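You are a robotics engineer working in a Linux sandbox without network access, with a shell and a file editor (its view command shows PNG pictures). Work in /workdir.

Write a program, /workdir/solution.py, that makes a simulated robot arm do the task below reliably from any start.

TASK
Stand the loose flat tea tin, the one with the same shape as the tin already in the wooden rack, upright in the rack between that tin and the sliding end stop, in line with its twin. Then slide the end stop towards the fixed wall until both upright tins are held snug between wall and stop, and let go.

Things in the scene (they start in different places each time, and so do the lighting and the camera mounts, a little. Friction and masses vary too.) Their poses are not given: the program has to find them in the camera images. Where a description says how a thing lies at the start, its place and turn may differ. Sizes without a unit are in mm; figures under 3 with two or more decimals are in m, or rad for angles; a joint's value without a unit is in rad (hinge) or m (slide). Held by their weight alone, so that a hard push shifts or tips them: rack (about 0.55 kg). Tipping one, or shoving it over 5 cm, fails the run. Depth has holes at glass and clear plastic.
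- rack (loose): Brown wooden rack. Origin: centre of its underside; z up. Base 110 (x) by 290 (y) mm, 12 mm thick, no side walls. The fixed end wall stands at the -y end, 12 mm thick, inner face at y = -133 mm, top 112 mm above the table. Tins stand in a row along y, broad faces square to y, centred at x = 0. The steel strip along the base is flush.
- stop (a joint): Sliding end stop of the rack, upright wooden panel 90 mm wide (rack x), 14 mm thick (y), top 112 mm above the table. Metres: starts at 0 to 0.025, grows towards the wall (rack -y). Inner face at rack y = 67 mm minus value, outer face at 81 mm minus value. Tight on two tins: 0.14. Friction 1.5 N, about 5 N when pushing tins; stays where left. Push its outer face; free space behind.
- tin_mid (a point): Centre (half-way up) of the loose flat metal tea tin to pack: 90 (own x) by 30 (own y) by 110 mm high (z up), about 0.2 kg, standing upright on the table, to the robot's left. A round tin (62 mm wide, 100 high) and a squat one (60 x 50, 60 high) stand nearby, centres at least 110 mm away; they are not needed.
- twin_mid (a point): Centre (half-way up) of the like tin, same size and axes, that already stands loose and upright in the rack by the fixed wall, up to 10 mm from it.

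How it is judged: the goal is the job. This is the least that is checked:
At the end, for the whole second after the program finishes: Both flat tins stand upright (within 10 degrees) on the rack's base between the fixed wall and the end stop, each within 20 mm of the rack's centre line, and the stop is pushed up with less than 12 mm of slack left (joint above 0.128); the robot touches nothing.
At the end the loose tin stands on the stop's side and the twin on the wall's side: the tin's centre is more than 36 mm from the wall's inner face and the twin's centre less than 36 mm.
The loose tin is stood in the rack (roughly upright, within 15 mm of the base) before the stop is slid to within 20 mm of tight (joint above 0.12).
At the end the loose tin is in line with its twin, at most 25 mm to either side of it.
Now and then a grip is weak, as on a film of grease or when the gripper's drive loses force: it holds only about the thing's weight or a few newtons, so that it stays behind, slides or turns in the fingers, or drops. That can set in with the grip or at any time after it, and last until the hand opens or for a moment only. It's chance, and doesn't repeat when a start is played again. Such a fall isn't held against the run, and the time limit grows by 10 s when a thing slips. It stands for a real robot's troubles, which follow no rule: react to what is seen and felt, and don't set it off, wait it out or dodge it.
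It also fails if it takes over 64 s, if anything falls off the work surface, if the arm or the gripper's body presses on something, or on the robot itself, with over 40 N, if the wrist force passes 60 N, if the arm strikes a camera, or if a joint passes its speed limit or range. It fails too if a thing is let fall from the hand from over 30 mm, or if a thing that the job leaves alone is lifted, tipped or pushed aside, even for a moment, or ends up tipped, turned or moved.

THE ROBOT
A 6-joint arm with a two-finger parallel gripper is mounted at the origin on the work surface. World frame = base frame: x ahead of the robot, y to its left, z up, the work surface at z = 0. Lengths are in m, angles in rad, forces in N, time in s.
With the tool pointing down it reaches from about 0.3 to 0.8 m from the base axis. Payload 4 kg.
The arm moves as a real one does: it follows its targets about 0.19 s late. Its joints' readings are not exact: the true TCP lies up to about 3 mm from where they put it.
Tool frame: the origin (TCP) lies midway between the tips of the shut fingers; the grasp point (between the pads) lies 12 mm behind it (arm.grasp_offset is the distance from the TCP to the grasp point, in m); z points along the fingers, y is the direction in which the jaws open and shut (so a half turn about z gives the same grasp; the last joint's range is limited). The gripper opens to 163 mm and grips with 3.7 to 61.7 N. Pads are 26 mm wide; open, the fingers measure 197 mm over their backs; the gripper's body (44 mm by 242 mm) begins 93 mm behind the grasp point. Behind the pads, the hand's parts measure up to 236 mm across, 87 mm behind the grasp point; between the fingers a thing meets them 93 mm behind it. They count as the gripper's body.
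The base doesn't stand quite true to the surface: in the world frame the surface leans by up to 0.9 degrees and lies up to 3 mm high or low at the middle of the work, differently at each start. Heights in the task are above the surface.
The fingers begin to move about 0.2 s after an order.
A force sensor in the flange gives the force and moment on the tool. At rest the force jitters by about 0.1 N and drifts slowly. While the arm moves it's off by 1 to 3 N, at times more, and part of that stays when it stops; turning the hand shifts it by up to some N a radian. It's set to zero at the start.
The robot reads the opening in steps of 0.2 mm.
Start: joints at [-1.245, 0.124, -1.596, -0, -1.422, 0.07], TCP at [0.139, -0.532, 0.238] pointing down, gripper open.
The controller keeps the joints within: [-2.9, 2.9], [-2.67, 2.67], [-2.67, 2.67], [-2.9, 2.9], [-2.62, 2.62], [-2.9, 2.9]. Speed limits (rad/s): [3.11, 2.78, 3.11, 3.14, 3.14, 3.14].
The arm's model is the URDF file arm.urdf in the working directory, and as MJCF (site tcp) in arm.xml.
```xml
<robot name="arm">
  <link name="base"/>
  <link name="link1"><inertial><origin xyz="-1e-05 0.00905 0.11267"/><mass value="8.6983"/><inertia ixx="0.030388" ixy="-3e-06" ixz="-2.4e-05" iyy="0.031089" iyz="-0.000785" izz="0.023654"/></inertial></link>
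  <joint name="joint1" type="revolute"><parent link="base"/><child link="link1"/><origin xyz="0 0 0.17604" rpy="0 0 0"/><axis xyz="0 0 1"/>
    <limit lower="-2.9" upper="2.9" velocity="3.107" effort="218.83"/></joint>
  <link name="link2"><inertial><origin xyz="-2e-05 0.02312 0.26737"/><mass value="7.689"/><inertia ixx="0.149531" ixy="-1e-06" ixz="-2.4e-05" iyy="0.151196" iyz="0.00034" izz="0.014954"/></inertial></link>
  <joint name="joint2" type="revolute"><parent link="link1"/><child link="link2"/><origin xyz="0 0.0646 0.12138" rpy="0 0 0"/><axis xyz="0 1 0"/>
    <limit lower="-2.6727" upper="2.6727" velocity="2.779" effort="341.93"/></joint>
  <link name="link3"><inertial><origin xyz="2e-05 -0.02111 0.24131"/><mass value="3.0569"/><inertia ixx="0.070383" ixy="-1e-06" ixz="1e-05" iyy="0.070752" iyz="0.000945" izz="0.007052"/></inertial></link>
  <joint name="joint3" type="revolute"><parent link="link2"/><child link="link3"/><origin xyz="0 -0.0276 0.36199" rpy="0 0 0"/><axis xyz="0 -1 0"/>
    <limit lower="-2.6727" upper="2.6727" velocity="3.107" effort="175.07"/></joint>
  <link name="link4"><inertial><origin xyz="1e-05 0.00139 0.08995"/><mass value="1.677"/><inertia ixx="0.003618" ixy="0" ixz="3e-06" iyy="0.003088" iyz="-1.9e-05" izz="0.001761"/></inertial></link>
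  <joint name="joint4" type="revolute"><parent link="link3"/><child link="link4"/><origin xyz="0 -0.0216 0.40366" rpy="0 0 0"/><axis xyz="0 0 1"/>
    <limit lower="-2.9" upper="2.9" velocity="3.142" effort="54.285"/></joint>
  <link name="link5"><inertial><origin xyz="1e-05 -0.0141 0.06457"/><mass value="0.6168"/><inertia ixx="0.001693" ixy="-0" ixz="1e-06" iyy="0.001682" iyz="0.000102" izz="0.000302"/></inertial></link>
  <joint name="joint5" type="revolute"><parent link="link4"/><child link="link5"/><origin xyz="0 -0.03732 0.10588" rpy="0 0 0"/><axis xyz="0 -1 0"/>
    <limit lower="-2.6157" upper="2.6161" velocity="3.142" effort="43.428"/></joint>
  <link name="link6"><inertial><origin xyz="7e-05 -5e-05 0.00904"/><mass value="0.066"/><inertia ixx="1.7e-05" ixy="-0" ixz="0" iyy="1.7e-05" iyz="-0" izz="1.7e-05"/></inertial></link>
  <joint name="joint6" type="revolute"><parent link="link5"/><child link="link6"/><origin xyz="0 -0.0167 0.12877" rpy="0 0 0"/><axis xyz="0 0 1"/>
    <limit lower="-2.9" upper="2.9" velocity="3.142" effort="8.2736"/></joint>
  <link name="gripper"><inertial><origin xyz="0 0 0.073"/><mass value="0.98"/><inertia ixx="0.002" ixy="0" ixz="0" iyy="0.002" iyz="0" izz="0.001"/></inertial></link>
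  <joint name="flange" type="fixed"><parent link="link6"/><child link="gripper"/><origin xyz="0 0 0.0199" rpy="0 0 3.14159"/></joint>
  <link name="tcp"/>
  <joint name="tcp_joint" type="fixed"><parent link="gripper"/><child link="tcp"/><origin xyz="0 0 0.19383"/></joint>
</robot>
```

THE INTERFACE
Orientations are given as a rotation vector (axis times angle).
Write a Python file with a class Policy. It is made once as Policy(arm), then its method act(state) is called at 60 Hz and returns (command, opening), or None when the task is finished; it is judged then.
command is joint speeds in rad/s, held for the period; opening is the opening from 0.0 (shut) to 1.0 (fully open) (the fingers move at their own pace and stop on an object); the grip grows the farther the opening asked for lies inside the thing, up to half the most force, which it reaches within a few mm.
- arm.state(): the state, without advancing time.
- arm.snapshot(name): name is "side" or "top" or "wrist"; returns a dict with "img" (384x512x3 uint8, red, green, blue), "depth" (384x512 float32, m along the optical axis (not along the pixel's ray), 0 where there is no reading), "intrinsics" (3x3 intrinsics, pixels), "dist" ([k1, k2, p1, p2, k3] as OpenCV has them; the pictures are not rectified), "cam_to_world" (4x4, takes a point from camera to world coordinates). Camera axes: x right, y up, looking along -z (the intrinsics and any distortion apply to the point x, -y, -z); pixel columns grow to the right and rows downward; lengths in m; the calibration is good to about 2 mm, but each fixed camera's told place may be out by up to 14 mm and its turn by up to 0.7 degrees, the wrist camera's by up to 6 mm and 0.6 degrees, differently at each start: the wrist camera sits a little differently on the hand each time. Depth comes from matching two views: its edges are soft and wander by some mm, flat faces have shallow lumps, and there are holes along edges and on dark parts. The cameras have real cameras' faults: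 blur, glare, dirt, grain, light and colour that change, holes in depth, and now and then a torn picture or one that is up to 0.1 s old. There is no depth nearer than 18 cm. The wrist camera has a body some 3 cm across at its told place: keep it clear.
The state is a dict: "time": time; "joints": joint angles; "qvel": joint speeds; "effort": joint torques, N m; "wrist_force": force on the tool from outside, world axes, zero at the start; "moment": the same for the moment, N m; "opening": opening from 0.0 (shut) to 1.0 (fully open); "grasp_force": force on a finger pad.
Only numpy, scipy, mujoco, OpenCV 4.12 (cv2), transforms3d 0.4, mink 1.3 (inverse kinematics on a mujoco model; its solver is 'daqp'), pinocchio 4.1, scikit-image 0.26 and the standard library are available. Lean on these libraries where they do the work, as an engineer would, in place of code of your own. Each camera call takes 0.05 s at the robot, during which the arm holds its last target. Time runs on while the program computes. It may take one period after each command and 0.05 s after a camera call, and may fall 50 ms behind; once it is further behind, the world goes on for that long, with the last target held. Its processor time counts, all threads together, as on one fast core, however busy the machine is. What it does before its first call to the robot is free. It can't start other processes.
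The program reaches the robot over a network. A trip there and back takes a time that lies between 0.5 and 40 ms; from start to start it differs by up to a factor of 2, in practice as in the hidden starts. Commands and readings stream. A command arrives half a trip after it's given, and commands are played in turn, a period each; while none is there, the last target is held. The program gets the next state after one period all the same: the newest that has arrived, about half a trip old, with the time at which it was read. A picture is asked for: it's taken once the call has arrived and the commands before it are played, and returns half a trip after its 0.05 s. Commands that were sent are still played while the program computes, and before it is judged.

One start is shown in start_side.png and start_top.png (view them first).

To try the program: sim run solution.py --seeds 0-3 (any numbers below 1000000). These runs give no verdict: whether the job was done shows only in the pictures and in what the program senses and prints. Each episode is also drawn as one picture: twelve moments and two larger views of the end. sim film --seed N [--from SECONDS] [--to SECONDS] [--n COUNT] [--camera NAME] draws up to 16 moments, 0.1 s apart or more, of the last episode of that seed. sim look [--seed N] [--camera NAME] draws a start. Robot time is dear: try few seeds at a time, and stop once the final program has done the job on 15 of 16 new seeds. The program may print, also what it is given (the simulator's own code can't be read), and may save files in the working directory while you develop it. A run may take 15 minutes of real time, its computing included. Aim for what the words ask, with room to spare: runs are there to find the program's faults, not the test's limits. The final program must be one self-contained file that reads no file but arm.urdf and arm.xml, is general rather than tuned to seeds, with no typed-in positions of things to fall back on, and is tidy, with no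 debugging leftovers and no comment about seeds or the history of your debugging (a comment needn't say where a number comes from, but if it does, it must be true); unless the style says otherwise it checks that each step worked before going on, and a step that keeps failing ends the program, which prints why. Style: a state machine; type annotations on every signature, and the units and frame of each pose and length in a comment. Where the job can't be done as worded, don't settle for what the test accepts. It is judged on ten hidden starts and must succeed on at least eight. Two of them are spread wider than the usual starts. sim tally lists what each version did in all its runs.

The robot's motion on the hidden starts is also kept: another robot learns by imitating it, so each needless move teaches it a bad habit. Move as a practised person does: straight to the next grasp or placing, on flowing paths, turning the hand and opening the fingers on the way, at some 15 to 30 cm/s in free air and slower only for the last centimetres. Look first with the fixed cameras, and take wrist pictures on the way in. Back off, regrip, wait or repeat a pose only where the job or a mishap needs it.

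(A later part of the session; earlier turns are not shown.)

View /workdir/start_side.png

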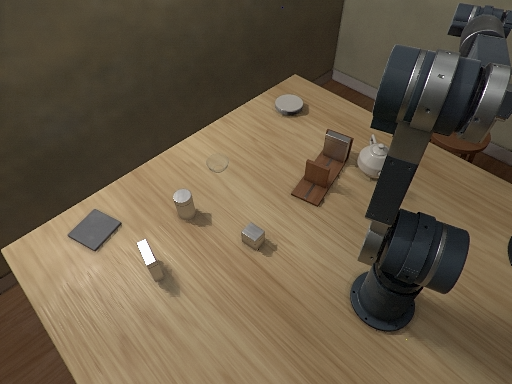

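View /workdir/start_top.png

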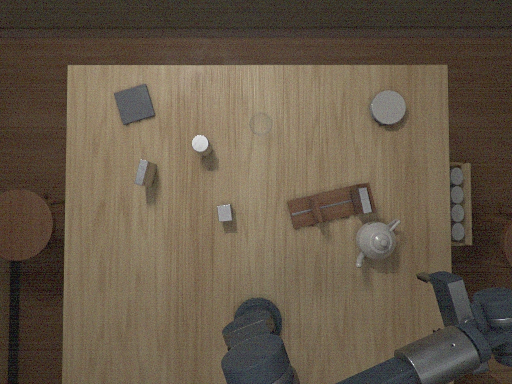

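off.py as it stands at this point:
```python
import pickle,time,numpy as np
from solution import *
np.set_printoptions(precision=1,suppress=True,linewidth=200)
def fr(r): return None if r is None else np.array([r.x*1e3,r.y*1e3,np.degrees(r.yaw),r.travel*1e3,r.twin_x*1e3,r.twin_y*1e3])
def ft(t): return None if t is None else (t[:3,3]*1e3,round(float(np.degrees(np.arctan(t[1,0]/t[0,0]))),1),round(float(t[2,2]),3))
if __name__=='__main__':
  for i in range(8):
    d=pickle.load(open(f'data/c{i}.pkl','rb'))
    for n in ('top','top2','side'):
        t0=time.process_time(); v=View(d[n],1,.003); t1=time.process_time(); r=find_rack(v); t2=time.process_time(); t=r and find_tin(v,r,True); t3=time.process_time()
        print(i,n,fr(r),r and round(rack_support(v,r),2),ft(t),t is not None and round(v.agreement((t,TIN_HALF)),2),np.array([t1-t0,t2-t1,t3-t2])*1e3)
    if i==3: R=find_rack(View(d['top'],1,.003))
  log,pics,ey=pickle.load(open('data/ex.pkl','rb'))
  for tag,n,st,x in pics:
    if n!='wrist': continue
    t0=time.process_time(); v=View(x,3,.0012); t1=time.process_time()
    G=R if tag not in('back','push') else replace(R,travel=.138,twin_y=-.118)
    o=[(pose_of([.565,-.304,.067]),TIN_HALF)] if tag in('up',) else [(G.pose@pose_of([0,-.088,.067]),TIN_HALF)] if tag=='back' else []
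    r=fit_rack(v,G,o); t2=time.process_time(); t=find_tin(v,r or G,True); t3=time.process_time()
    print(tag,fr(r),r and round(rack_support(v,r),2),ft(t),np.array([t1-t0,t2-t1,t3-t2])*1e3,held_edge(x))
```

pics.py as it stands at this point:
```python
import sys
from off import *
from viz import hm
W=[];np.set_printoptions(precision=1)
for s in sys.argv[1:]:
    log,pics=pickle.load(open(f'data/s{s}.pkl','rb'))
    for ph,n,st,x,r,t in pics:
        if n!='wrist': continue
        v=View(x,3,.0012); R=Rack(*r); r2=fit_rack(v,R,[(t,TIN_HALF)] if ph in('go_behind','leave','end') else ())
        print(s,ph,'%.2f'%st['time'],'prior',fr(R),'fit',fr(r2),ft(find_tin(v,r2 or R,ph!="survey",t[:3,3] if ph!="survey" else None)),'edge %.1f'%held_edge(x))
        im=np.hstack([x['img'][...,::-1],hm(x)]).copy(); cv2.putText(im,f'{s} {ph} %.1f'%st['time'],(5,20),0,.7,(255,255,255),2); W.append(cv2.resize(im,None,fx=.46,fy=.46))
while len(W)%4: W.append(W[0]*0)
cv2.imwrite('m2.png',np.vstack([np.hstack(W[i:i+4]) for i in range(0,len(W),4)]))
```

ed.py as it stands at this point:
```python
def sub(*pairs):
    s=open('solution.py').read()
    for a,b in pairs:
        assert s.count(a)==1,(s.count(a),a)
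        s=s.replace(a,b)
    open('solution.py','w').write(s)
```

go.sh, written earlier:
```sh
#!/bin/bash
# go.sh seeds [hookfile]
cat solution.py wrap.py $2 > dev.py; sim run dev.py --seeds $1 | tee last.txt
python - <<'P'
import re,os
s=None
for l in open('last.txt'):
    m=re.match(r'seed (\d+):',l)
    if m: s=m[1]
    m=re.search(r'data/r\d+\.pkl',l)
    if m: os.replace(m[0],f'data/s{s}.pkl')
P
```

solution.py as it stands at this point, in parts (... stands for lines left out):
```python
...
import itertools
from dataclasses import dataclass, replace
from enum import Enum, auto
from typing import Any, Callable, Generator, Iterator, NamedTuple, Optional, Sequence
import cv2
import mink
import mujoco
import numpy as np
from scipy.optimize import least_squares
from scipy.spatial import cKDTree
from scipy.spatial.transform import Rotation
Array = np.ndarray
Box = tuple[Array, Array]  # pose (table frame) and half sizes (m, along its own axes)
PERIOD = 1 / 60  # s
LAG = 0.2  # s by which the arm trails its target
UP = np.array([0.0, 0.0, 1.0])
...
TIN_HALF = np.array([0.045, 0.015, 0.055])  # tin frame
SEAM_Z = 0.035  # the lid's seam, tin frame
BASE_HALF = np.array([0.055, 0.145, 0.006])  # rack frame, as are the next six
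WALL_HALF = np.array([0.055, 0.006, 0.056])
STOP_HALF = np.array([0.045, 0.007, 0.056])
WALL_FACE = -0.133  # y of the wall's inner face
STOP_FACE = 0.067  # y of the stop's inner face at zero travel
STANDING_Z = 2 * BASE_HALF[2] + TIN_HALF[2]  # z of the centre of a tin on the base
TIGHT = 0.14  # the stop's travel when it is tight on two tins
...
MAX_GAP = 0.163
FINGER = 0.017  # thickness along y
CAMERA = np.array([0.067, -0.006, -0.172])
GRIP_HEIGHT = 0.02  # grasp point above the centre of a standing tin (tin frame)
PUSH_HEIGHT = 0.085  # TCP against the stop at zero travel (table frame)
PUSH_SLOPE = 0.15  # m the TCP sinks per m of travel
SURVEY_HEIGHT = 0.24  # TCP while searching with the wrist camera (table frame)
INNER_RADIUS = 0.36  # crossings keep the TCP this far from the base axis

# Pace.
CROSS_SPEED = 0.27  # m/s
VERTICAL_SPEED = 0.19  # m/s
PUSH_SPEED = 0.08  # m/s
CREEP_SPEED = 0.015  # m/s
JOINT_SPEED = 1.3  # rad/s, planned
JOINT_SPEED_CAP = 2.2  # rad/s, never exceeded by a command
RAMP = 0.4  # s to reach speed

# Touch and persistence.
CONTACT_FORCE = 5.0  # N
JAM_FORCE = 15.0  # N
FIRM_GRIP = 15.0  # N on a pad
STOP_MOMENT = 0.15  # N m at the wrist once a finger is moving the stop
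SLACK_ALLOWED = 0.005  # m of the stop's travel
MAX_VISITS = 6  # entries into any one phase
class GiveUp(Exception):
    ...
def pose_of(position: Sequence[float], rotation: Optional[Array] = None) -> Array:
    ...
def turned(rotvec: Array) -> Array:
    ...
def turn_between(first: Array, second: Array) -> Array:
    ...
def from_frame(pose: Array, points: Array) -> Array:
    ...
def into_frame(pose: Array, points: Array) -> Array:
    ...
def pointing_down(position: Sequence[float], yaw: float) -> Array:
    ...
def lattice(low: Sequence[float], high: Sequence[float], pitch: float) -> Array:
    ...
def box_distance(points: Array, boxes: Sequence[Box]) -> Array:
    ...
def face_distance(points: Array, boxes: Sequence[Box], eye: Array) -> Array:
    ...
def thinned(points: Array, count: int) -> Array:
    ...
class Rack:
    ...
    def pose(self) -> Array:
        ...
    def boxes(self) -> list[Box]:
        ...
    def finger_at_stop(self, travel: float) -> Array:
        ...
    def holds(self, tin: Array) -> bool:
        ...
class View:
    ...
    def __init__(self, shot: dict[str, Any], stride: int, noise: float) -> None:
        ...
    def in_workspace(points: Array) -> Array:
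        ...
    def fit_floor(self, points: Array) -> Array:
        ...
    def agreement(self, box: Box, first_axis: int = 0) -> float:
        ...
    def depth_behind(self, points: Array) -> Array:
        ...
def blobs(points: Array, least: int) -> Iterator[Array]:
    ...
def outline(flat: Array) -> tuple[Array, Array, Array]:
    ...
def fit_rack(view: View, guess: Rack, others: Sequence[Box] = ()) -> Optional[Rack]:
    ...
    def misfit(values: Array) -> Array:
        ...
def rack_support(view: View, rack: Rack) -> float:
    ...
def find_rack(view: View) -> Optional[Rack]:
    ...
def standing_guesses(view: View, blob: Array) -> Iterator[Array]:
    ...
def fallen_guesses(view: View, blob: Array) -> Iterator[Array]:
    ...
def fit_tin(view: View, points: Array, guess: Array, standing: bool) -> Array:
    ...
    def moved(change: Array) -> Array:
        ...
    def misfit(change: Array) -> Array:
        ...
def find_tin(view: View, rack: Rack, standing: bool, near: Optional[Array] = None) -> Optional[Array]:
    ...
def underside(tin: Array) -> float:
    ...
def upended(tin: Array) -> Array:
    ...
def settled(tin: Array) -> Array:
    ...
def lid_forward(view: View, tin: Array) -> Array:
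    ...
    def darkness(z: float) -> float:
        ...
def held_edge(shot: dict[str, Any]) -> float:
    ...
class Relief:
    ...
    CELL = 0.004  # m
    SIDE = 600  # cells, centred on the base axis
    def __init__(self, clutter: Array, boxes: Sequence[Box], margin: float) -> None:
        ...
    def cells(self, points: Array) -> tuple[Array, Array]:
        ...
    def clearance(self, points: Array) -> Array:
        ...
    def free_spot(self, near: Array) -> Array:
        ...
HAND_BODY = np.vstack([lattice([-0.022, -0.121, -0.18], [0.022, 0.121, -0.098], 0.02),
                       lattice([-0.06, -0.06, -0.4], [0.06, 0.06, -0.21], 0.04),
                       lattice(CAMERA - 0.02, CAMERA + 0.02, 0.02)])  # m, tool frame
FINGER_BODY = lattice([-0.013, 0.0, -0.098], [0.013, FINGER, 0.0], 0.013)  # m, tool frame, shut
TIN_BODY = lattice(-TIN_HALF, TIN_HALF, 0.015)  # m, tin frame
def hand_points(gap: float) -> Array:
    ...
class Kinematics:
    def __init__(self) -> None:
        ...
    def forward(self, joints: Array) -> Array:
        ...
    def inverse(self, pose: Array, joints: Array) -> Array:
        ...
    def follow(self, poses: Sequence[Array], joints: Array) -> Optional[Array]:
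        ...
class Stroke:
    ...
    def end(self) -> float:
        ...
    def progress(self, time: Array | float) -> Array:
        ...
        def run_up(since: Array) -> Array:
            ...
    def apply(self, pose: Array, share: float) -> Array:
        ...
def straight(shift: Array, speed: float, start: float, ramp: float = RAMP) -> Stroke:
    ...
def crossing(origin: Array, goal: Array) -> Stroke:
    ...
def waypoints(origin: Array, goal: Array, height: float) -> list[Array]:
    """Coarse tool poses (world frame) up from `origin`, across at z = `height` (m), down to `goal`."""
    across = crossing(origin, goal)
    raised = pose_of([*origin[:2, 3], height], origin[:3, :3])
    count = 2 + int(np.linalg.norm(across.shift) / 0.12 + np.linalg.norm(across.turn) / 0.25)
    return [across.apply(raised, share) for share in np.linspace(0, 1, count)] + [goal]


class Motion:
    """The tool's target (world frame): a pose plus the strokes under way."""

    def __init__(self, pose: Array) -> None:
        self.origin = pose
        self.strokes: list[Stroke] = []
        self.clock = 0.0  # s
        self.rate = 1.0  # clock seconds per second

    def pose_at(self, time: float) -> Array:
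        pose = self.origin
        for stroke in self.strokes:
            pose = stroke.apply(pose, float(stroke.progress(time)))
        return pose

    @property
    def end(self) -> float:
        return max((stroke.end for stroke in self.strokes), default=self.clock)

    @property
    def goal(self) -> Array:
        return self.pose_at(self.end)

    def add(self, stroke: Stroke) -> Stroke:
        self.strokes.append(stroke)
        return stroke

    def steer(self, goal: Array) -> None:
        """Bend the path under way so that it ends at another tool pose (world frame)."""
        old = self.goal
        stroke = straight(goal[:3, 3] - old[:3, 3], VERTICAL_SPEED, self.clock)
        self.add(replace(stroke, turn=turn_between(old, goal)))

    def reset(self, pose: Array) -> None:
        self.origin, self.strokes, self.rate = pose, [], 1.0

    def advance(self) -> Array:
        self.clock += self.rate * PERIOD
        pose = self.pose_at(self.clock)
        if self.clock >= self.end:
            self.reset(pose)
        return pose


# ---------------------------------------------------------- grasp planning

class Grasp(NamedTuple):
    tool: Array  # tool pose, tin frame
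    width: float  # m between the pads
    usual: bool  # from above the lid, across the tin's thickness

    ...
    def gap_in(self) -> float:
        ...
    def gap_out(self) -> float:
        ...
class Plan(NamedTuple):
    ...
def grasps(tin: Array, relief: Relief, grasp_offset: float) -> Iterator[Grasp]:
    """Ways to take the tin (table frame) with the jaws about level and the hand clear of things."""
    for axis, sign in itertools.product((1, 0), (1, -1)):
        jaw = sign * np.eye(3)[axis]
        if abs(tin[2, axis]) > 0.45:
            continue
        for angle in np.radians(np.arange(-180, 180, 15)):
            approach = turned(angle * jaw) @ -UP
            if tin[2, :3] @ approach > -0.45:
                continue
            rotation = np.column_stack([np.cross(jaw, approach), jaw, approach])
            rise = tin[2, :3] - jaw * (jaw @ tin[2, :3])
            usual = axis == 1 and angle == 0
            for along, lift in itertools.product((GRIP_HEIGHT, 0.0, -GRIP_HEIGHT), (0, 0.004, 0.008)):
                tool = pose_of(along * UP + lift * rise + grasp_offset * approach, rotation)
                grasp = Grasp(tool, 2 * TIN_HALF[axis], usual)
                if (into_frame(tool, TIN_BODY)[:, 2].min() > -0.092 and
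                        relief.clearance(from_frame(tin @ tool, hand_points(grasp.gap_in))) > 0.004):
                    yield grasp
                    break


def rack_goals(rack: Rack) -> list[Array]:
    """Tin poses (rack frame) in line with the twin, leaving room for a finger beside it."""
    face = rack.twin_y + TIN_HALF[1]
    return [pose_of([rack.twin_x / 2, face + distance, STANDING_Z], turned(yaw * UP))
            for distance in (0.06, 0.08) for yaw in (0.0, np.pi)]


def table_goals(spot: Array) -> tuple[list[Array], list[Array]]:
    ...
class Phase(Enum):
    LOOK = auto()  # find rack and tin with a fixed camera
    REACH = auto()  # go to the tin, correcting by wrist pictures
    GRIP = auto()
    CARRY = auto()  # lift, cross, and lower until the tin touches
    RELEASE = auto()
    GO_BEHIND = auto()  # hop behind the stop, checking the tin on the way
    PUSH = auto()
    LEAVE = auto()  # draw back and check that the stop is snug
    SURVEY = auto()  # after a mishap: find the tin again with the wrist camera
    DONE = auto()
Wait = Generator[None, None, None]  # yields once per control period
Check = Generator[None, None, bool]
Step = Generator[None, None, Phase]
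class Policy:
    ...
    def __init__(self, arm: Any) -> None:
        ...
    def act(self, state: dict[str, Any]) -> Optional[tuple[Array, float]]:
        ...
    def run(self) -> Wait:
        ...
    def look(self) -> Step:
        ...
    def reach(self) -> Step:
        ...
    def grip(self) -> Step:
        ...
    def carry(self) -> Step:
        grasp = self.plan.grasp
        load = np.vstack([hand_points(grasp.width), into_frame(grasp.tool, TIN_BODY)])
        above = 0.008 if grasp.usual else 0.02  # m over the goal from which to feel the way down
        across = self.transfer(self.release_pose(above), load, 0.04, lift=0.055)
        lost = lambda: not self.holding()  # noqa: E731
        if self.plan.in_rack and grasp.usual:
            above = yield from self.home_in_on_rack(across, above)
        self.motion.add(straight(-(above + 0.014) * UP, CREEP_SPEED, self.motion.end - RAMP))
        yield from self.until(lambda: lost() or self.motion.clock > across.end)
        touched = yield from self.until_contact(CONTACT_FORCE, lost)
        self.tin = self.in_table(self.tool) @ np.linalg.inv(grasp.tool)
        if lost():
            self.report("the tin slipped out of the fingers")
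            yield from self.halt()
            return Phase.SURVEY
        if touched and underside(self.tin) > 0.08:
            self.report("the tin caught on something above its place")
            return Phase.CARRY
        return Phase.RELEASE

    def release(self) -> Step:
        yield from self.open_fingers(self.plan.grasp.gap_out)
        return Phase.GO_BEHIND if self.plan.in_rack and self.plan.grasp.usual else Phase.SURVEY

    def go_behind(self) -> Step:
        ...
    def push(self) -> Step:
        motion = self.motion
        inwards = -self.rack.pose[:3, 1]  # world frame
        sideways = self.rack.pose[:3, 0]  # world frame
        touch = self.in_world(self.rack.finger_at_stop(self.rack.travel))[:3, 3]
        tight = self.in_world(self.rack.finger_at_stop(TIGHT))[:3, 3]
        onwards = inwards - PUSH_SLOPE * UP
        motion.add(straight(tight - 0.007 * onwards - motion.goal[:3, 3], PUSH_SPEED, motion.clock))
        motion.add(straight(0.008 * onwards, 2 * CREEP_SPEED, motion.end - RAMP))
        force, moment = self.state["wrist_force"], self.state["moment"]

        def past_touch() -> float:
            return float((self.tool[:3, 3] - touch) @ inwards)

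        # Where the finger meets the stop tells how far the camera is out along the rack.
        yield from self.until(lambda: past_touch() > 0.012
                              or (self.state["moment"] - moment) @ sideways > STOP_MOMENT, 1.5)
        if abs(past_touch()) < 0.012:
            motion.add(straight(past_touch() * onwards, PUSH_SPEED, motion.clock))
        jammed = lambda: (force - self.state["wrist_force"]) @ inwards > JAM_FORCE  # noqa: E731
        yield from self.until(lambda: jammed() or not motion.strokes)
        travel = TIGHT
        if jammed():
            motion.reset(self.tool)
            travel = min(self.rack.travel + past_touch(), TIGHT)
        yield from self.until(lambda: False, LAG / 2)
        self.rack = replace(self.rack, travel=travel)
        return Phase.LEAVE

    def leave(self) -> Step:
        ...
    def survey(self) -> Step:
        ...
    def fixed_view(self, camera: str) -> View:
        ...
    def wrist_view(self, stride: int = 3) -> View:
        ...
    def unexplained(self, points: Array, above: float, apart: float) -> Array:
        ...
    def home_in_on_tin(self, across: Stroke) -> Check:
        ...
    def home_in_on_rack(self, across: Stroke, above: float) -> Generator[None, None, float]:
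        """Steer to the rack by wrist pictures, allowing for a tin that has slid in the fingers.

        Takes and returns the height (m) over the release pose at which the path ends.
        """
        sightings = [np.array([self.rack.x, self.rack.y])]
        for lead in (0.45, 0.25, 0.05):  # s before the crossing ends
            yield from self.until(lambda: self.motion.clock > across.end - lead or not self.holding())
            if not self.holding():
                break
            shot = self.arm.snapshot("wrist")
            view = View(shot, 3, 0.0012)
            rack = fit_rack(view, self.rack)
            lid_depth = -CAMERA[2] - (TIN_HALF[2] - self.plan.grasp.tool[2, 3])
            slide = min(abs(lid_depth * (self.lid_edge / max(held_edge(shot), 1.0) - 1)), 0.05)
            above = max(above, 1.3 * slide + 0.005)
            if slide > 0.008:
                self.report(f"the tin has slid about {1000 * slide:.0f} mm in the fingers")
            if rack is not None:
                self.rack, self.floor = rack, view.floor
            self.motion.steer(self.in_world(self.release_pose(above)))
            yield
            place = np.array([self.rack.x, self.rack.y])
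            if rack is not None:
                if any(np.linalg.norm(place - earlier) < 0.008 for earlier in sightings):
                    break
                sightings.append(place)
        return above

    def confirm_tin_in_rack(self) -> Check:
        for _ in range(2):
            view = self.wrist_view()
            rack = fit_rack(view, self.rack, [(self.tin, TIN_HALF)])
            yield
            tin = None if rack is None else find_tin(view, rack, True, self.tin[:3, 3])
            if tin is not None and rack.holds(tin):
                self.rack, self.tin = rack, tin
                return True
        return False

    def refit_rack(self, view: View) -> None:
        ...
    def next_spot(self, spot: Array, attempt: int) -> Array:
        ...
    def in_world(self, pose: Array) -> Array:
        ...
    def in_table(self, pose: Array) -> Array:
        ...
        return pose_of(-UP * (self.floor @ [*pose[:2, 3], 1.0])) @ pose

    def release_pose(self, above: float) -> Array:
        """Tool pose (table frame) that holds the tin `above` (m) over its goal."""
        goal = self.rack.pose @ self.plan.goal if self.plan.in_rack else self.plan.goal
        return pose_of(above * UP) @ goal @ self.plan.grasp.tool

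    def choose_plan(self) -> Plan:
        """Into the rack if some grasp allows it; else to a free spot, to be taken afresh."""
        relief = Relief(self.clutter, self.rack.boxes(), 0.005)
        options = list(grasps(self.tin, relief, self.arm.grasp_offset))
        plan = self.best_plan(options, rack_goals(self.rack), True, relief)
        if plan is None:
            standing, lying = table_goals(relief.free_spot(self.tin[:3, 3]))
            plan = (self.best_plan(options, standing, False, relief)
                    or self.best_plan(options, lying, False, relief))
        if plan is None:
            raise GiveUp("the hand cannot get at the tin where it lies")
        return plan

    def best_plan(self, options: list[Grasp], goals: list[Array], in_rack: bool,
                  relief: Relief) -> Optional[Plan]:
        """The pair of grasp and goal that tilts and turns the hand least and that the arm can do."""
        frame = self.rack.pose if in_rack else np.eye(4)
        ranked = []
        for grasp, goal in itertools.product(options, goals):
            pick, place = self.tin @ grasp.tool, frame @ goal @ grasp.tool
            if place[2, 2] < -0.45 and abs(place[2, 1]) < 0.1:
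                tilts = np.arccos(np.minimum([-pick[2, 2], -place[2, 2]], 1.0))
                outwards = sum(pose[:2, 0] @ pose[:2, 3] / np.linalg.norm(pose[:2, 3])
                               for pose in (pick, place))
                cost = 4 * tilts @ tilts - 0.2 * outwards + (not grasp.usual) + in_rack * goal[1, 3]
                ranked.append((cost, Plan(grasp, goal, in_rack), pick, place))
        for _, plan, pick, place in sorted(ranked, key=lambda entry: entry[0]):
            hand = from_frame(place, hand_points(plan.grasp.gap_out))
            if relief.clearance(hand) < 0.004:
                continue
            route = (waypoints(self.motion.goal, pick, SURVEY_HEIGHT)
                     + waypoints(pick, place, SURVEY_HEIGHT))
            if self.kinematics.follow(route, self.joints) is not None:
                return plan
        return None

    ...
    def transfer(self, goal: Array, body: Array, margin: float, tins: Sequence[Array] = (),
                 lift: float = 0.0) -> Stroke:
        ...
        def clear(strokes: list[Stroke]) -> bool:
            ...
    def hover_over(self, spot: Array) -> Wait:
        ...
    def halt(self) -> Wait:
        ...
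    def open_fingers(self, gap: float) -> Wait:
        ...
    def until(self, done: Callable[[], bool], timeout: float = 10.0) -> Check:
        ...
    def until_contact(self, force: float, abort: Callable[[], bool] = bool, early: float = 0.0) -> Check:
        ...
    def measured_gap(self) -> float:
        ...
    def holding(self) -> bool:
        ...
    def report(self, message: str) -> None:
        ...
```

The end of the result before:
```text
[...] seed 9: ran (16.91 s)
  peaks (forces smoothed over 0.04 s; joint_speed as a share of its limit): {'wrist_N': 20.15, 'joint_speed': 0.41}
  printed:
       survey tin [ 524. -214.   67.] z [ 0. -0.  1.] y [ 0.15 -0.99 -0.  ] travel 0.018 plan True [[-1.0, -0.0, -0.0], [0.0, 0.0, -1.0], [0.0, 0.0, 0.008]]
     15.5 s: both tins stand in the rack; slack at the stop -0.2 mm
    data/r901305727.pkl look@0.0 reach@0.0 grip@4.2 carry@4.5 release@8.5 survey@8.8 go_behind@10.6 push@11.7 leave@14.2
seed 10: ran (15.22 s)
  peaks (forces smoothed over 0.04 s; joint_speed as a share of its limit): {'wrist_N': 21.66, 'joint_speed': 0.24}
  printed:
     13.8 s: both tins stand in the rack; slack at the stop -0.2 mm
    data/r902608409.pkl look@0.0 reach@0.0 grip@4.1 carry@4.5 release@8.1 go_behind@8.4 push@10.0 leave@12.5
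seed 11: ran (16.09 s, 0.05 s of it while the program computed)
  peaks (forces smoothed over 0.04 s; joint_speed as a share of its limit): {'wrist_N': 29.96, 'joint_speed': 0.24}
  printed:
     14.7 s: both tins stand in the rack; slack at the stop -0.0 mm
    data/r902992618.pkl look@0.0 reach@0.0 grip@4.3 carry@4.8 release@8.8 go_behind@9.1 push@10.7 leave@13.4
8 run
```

```bash
cd /workdir; cat > d9.py <<'E'
from off import *
import solution as S
class A:
    grasp_offset=.0115
    def __init__(s,st,pics): s.st=st; s.p=list(pics)
    def state(s): return s.st
    def snapshot(s,n): return s.p.pop(0)[3]
if __name__=='__main__':
  W=[]
  for sd in range(4,12):
    log,pics=pickle.load(open(f'data/s{sd}.pkl','rb'))
    P=Policy(A(log[0][1],pics)); list(P.look())
    rel=Relief(P.clutter,P.rack.boxes(),.005)
    g=Grasp(pointing_down([0,0,.0085],0),.03,True)
    print(sd,P.plan.grasp.usual,P.plan.goal[:3,3]*1e3,fr(P.rack),'clear pick %.3f'%rel.clearance(from_frame(P.tin@g.tool,hand_points(g.gap_in))),[round(float(rel.clearance(from_frame(P.rack.pose@G@g.tool,hand_points(g.gap_out)))),3) for G in rack_goals(P.rack)])
    im=cv2.applyColorMap((np.clip(rel.grid[370:510,170:430]/.14,0,1)*255).astype(np.uint8),cv2.COLORMAP_TURBO)[::-1,::-1]
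    W.append(cv2.resize(im,None,fx=2.3,fy=2.3,interpolation=0))
    i=[k for k,l in enumerate(log) if l[0]=='release'][0]
    print('   v',np.array([(log[k][3][2,3]-log[k+3][3][2,3])*20e3 for k in range(i-27,i+3,3)]),'F',np.array([log[k][1]['wrist_force'][2] for k in range(i-3,i+14,2)]))
  W.append(W[0]*0)
  cv2.imwrite('m.png',np.vstack([np.hstack(W[i:i+3]) for i in range(0,9,3)]))
E
python d9.py
```

View /workdir/m.png

```text
4 True [ -0.9 -35.5  67. ] [ 549.5 -243.9  -13.    19.2   -1.9 -110.5] clear pick 0.061 [0.051, 0.051, 0.051, 0.051]
   v [47.7 28.6 18.6 15.5 16.8 18.8 20.6 22.  16.9  1.3] F [-1.8 -1.6 23.1 28.3 28.  28.2 28.4 28.4  7.3]
5 True [  1.6 -38.6  67. ] [ 495.   -90.2   -8.4    3.9    3.1 -113.6] clear pick 0.047 [0.051, 0.051, 0.051, 0.051]
   v [61.2 41.  27.9 20.8 19.7 20.  21.2 21.3 19.9  1.8] F [-2.  -2.1 17.7 35.8 35.4 35.7 33.3 28.7  2.2]
6 True [  0.  -35.4  67. ] [ 518.3 -236.9   -5.6   25.3    0.1 -110.4] clear pick 0.062 [0.051, 0.051, 0.051, 0.051]
   v [74.3 48.7 29.9 20.2 17.1 18.  19.8 21.3 16.2  1.4] F [-1.  -1.1 26.3 31.7 32.  31.7 31.7 28.3  1.6]
7 True [  2.6 -41.3  67. ] [ 654.9 -132.1   -9.5   11.7    5.3 -116.3] clear pick 0.055 [0.051, 0.051, 0.051, 0.051]
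   v [50.3 29.8 19.6 16.3 17.2 19.7 21.2 21.8 16.8  2.7] F [-1.6  3.1 15.3 19.6 18.5 17.9 18.  17.9  1.5]
8 True [ -0.5 -36.4  67. ] [ 536.2  -71.2    8.5   20.1   -1.  -111.4] clear pick 0.040 [0.051, 0.051, 0.051, 0.051]
   v [37.1 24.6 19.5 18.8 19.9 21.  21.5 20.9 14.2  1.8] F [-1.9 -0.5 23.9 25.6 26.4 26.5 26.5 26.5  1.4]
9 False [  2.8 -36.9  67. ] [ 526.  -160.     9.1   24.4    5.6 -111.9] clear pick -0.033 [0.051, 0.051, 0.051, 0.051]
   v [15.5 15.4 15.2 15.3 15.5 15.2 15.1 15.4 14.2  3. ] F [-2.1 -1.7 11.4 19.4 19.9 19.9 19.7 19.7  2.2]
10 True [  0.1 -40.2  67. ] [ 567.1 -159.9  -13.9   19.5    0.2 -115.2] clear pick 0.039 [0.051, 0.051, 0.051, 0.051]
   v [133.6 106.8  77.4  50.2  31.1  20.8  17.7  17.5  18.7   5.6] F [-0.9 -0.9 12.9 20.5 22.6 22.3 22.3 22.4  2. ]
11 True [  4.6 -40.6  67. ] [ 387.  -246.3  -18.7    4.     9.3 -115.6] clear pick 0.036 [0.051, 0.051, 0.051, 0.051]
   v [27.6 21.3 19.1 19.4 20.4 21.5 20.5 19.8 17.7  2.3] F [-0.8 -0.8 16.7 29.4 30.4 30.3 30.2 30.4  1.5]
```

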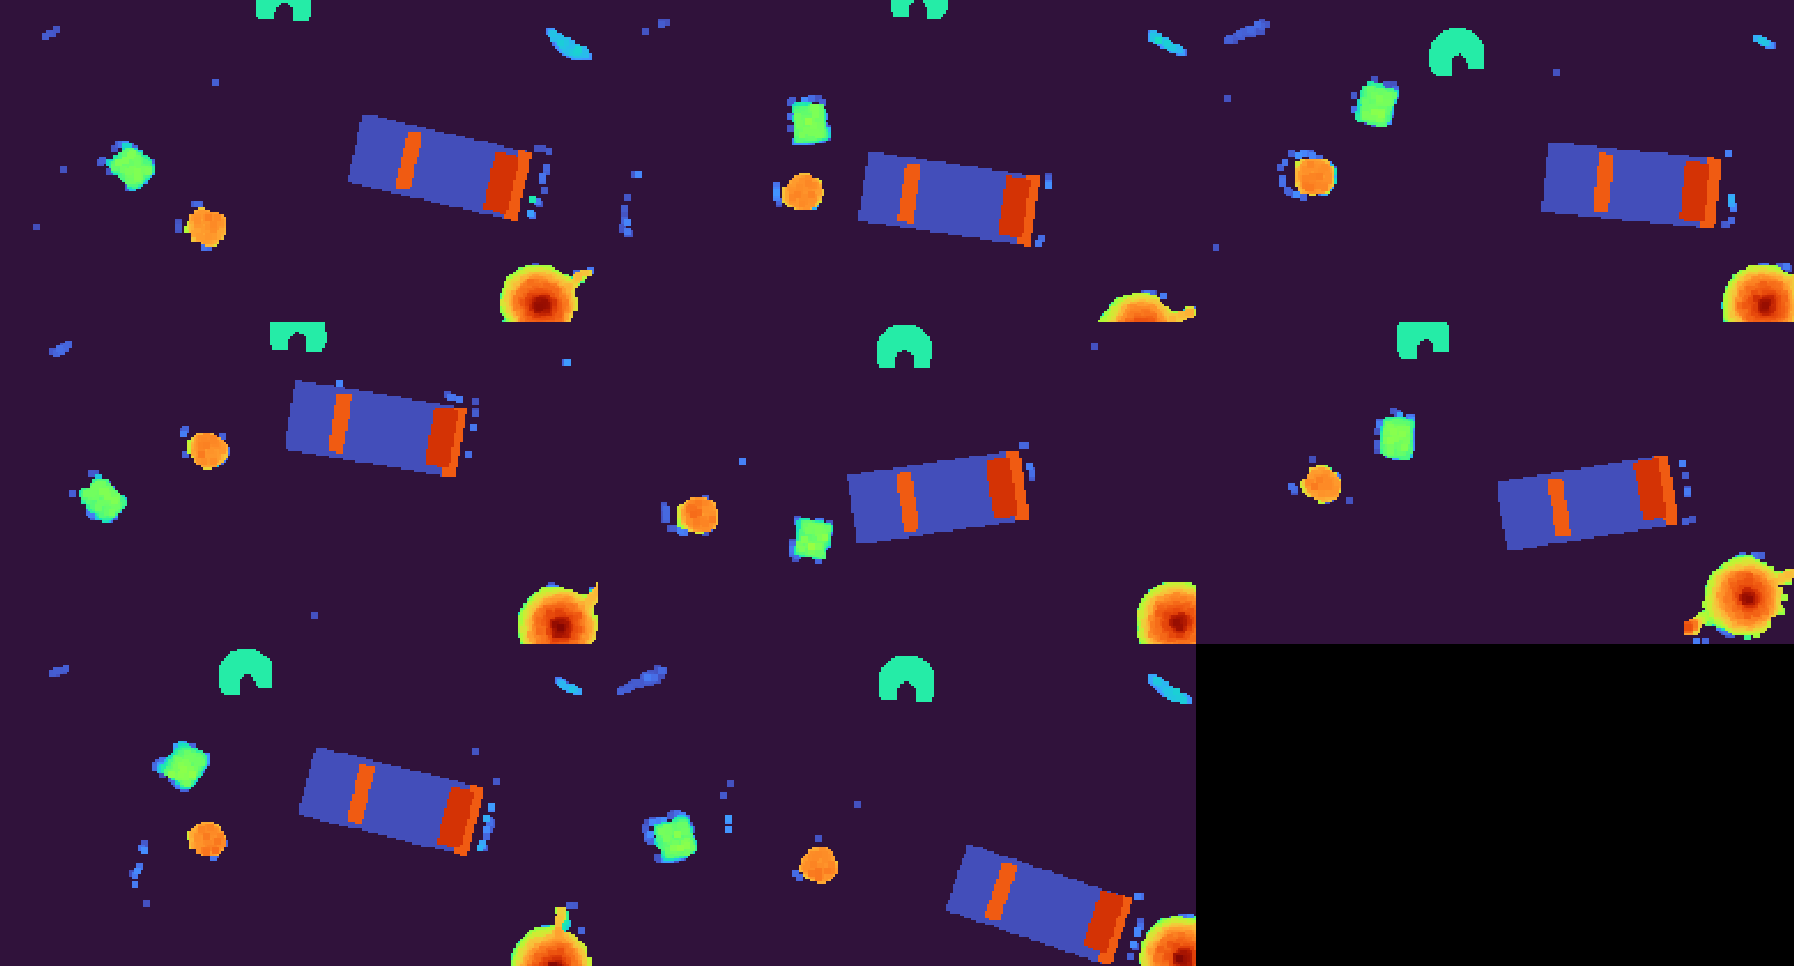

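```bash
cd /workdir; python - <<'E'
from d9 import *
for sd in (0,1,2,3,4,5,6,7,8,9,10,11):
    log,pics=pickle.load(open(f'data/s{sd}.pkl','rb'))
    P=Policy(A(log[0][1],pics)); list(P.look())
    C=P.clutter[P.clutter[:,2]>.05]; L=into_frame(P.tin,C); k=np.argsort(np.hypot(L[:,0],L[:,1]))[:3]
    print(sd,ft(P.tin),(L[k]*1e3).round().tolist())
E
python pics.py 9 | cut -c1-20,65-; python plot.py 9 5 10
```

View /workdir/m2.png

View /workdir/m.png

```text
0 (array([617.5, 280.5,  54.3]), 50.5, 1.0) [[3.0, 106.0, -2.0], [4.0, 107.0, 5.0], [-1.0, 108.0, 3.0]]
1 (array([534.8,  78.8,  54.6]), -19.6, 1.0) [[-67.0, -86.0, 30.0], [-65.0, -88.0, 38.0], [-61.0, -91.0, 32.0]]
2 (array([627.6, 177.8,  53.2]), -1.4, 1.0) [[-70.0, 114.0, 29.0], [-67.0, 117.0, 36.0], [-74.0, 113.0, 36.0]]
3 (array([563.5, 289.9,  54.4]), 2.2, 1.0) [[61.0, -84.0, 43.0], [68.0, -80.0, 43.0], [64.0, -84.0, 46.0]]
4 (array([631.2, 131.8,  52.5]), 1.9, 1.0) [[-75.0, 132.0, 3.0], [-67.0, 137.0, -1.0], [-71.0, 136.0, 5.0]]
5 (array([483. , 421.5,  53.4]), -8.5, 1.0) [[-44.0, 224.0, 32.0], [-48.0, 224.0, 39.0], [-55.0, 223.0, 38.0]]
6 (array([556.5,  86.5,  53.1]), -21.6, 1.0) [[-26.0, -126.0, 4.0], [-35.0, -126.0, 3.0], [-30.0, -128.0, 4.0]]
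7 (array([546.5,  64.7,  55.1]), -36.6, 1.0) [[-7.0, -90.0, 16.0], [-9.0, -91.0, 27.0], [-4.0, -91.0, 27.0]]
8 (array([613.2, 235. ,  53.3]), 1.4, 1.0) [[-87.0, 90.0, 44.0], [-84.0, 94.0, 43.0], [-90.0, 90.0, 32.0]]
9 (array([501.9, 234.5,  54.2]), -51.8, 1.0) [[16.0, -58.0, 29.0], [17.0, -58.0, 41.0], [12.0, -59.0, 36.0]]
10 (array([449.7, 241.8,  54.9]), -10.4, 1.0) [[-51.0, 48.0, 31.0], [-54.0, 48.0, 38.0], [-52.0, 53.0, 43.0]]
11 (array([536.1, 257.7,  54.4]), 7.0, 1.0) [[-32.0, 103.0, -1.0], [-24.0, 106.0, 1.0], [-17.0, 108.0, 4.0]]
9 reach 3.01 prior [it [ 509.6 -163.1    9.    29.     5.6 -111.9] (array([490.2, 219.7,  55.2]), -47.7, 1.0) edge 0.0
9 reach 3.32 prior [it None (array([490.4, 220.3,  55.2]), -47.6, 1.0) edge 0.0
9 survey 10.62 prior fit [ 513.3 -173.5    8.3   17.9    4.4 -110.1] (array([ 523.9, -213.3,   67.1]), 8.7, 1.0) edge 7.9
9 leave 15.49 prior fit [ 512.1 -175.2    8.7  140.2    4.5 -117.9] (array([ 530.4, -262.2,   67.2]), 9.1, 1.0) edge 0.0
9 end 15.49 prior [ t [ 511.8 -175.5    8.7  139.9    4.9 -118. ] (array([ 530.2, -262.2,   67.1]), 9.1, 1.0) edge 0.0
9 slow ticks [(0.0, 91), (10.6, 100), (15.5, 33)] median ms 0.0
5 slow ticks [(0.0, 132), (7.7, 22), (10.0, 22), (14.9, 31)] median ms 0.0
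10 slow ticks [(0.0, 99), (3.0, 16), (6.8, 29), (9.0, 20), (13.8, 30)] median ms 0.0
```

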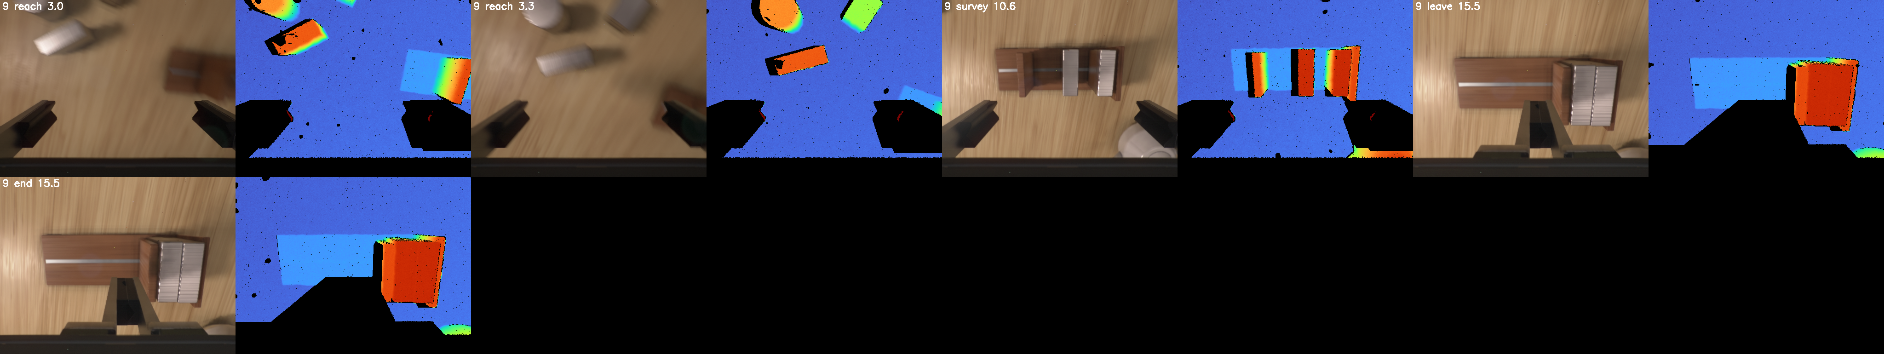

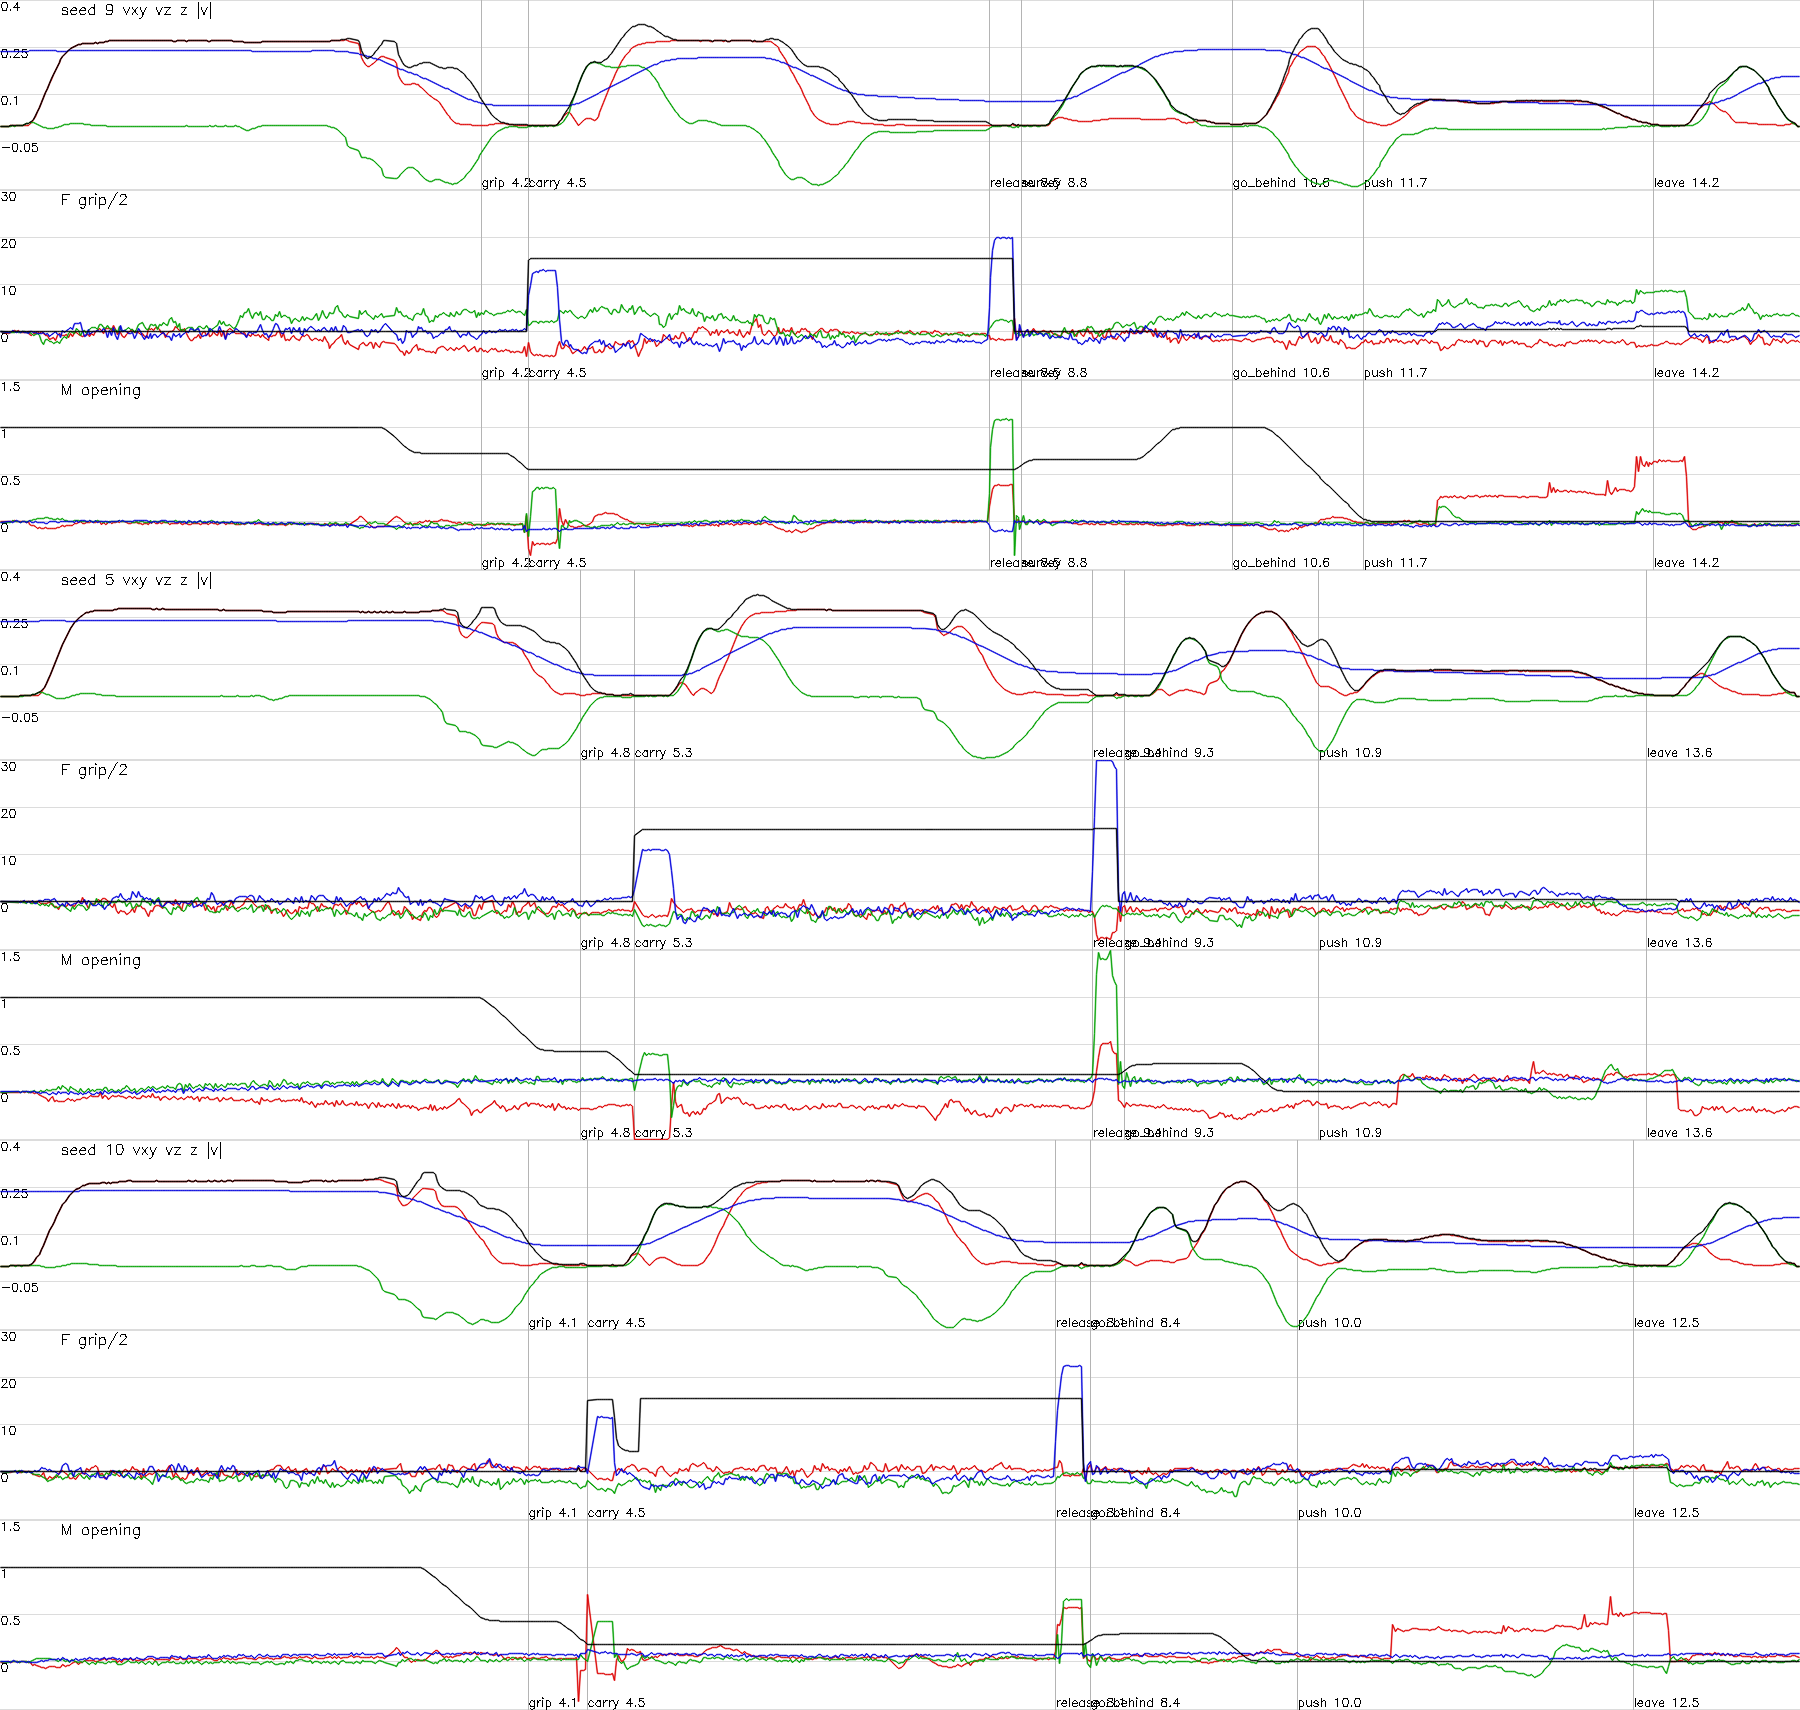

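```bash
cd /workdir; python - <<'E'
from ed import sub
s=open('solution.py').read()
a=s.index('    def choose_plan('); b=s.index('    def best_plan(')
sub((s[a:b],'''    def choose_plan(self) -> Plan:
        """Into the rack if some grasp allows it; else to a free spot, to be taken afresh."""
        reliefs = [Relief(self.clutter, self.rack.boxes(), margin) for margin in (0.012, 0.004)]
        options = []
        for relief in reliefs:
            options = list(grasps(self.tin, relief, self.arm.grasp_offset))
            plan = self.best_plan(options, rack_goals(self.rack), True, reliefs[-1])
            if plan is not None:
                return plan
        for goals in table_goals(reliefs[-1].free_spot(self.tin[:3, 3])):
            plan = self.best_plan(options, goals, False, reliefs[-1])
            if plan is not None:
                return plan
        raise GiveUp("the hand cannot get at the tin where it lies")

'''),
('''    usual: bool  # from above the lid, across the tin's thickness
''','''
    @property
    def by_lid(self) -> bool:
        """Whether the fingers come straight down over the lid."""
        return bool(self.tool[2, 2] < -0.999)

    @property
    def usual(self) -> bool:
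        """Whether it is by the lid and across the tin's thickness."""
        return self.by_lid and self.width < 2 * TIN_HALF[0]
'''),
('''            usual = axis == 1 and angle == 0
''',''),
("Grasp(tool, 2 * TIN_HALF[axis], usual)","Grasp(tool, 2 * TIN_HALF[axis])"),
("above = 0.008 if grasp.usual else 0.02","above = 0.007 if grasp.by_lid else 0.016"),
("if self.plan.in_rack and grasp.usual:","if self.plan.in_rack and grasp.by_lid:"),
("if self.plan.in_rack and self.plan.grasp.usual else","if self.plan.in_rack and self.plan.grasp.by_lid else"),
('''            lid_depth = -CAMERA[2] - (TIN_HALF[2] - self.plan.grasp.tool[2, 3])
            slide = min(abs(lid_depth * (self.lid_edge / max(held_edge(shot), 1.0) - 1)), 0.05)
            above = max(above, 1.3 * slide + 0.005)
            if slide > 0.008:
                self.report(f"the tin has slid about {1000 * slide:.0f} mm in the fingers")
''','''            if self.plan.grasp.usual:
                above = max(above, 1.3 * self.slide_in_fingers(shot) + 0.005)
'''),
('''    def confirm_tin_in_rack(''','''    def slide_in_fingers(self, shot: dict[str, Any]) -> float:
        """How far (m) the tin has slid along the fingers since it was gripped."""
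        lid_depth = -CAMERA[2] - (TIN_HALF[2] - self.plan.grasp.tool[2, 3])  # m from the camera
        slide = min(abs(lid_depth * (self.lid_edge / max(held_edge(shot), 1.0) - 1)), 0.05)
        if slide > 0.008:
            self.report(f"the tin has slid about {1000 * slide:.0f} mm in the fingers")
        return slide

    def confirm_tin_in_rack('''),
("CREEP_SPEED = 0.015 ","CREEP_SPEED = 0.012 "),
("straight(0.008 * onwards, 2 * CREEP_SPEED,","straight(0.0095 * onwards, 2.5 * CREEP_SPEED,"),
("for distance in (0.06, 0.08)","for distance in (0.06, 0.08)"),
)
E
sed -i 's/,.03,True)/,.03)/' d9.py; python d9.py | grep -v "  v"
cat > h_drop.py <<'E'
def hook(s,st,r):
    h=s.hook_state
    if s.ph=='carry' and 'done' not in h:
        h.setdefault('y0',s.tool[1,3])
        f=h.setdefault('f',np.random.default_rng().uniform(*FR))
        goal=s.release_pose(0)[1,3]
        if 't' not in h and (h['y0']-s.tool[1,3])/(h['y0']-goal)>f: h['t']=st['time']; print('   inject drop at',round(st['time'],2),'f',round(f,2))
        if 't' in h:
            if st['time']<h['t']+0.25: return r[0],0.034/MAX_GAP
            h['done']=1
    return r
E
(cat h_drop.py; echo "FR=(0.0,0.3)") > h1.py; ./go.sh 12-13 h1.py
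```

```text
4 True [ -0.9 -35.5  67. ] [ 549.5 -243.9  -13.    19.2   -1.9 -110.5] clear pick 0.061 [0.051, 0.051, 0.051, 0.051]
5 True [  1.6 -38.6  67. ] [ 495.   -90.2   -8.4    3.9    3.1 -113.6] clear pick 0.047 [0.051, 0.051, 0.051, 0.051]
6 True [  0.  -35.4  67. ] [ 518.3 -236.9   -5.6   25.3    0.1 -110.4] clear pick 0.062 [0.051, 0.051, 0.051, 0.051]
7 True [  2.6 -41.3  67. ] [ 654.9 -132.1   -9.5   11.7    5.3 -116.3] clear pick 0.055 [0.051, 0.051, 0.051, 0.051]
8 True [ -0.5 -36.4  67. ] [ 536.2  -71.2    8.5   20.1   -1.  -111.4] clear pick 0.040 [0.051, 0.051, 0.051, 0.051]
9 False [  2.8 -36.9  67. ] [ 526.  -160.     9.1   24.4    5.6 -111.9] clear pick -0.033 [0.051, 0.051, 0.051, 0.051]
10 True [  0.1 -40.2  67. ] [ 567.1 -159.9  -13.9   19.5    0.2 -115.2] clear pick 0.039 [0.051, 0.051, 0.051, 0.051]
11 True [  4.6 -40.6  67. ] [ 387.  -246.3  -18.7    4.     9.3 -115.6] clear pick 0.036 [0.051, 0.051, 0.051, 0.051]
seed 12: ran (10.57 s, 0.19 s of it while the program computed)
  peaks (forces smoothed over 0.04 s; joint_speed as a share of its limit): {'wrist_N': 8.55, 'joint_speed': 0.28}
  printed:
       inject drop at 5.53 f 0.27
      6.0 s: the tin has slid about 50 mm in the fingers
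      6.1 s: the tin slipped out of the fingers
      8.8 s: giving up: the hand cannot get at the tin where it lies
    data/r985731555.pkl look@0.0 reach@0.0 grip@4.0 carry@4.4 survey@6.3
seed 13: ran (10.29 s, 0.22 s of it while the program computed)
  peaks (forces smoothed over 0.04 s; joint_speed as a share of its limit): {'wrist_N': 8.95, 'joint_speed': 0.36}
  printed:
       inject drop at 5.28 f 0.15
      5.8 s: the tin has slid about 50 mm in the fingers
      5.9 s: the tin slipped out of the fingers
      8.4 s: giving up: the hand cannot get at the tin where it lies
    data/r985606002.pkl look@0.0 reach@0.0 grip@3.9 carry@4.3 survey@6.1
seed 12 drawn, picture: /workdir/pics/film_24_12.png
seed 13 drawn, picture: /workdir/pics/film_24_13.png
2 run
```

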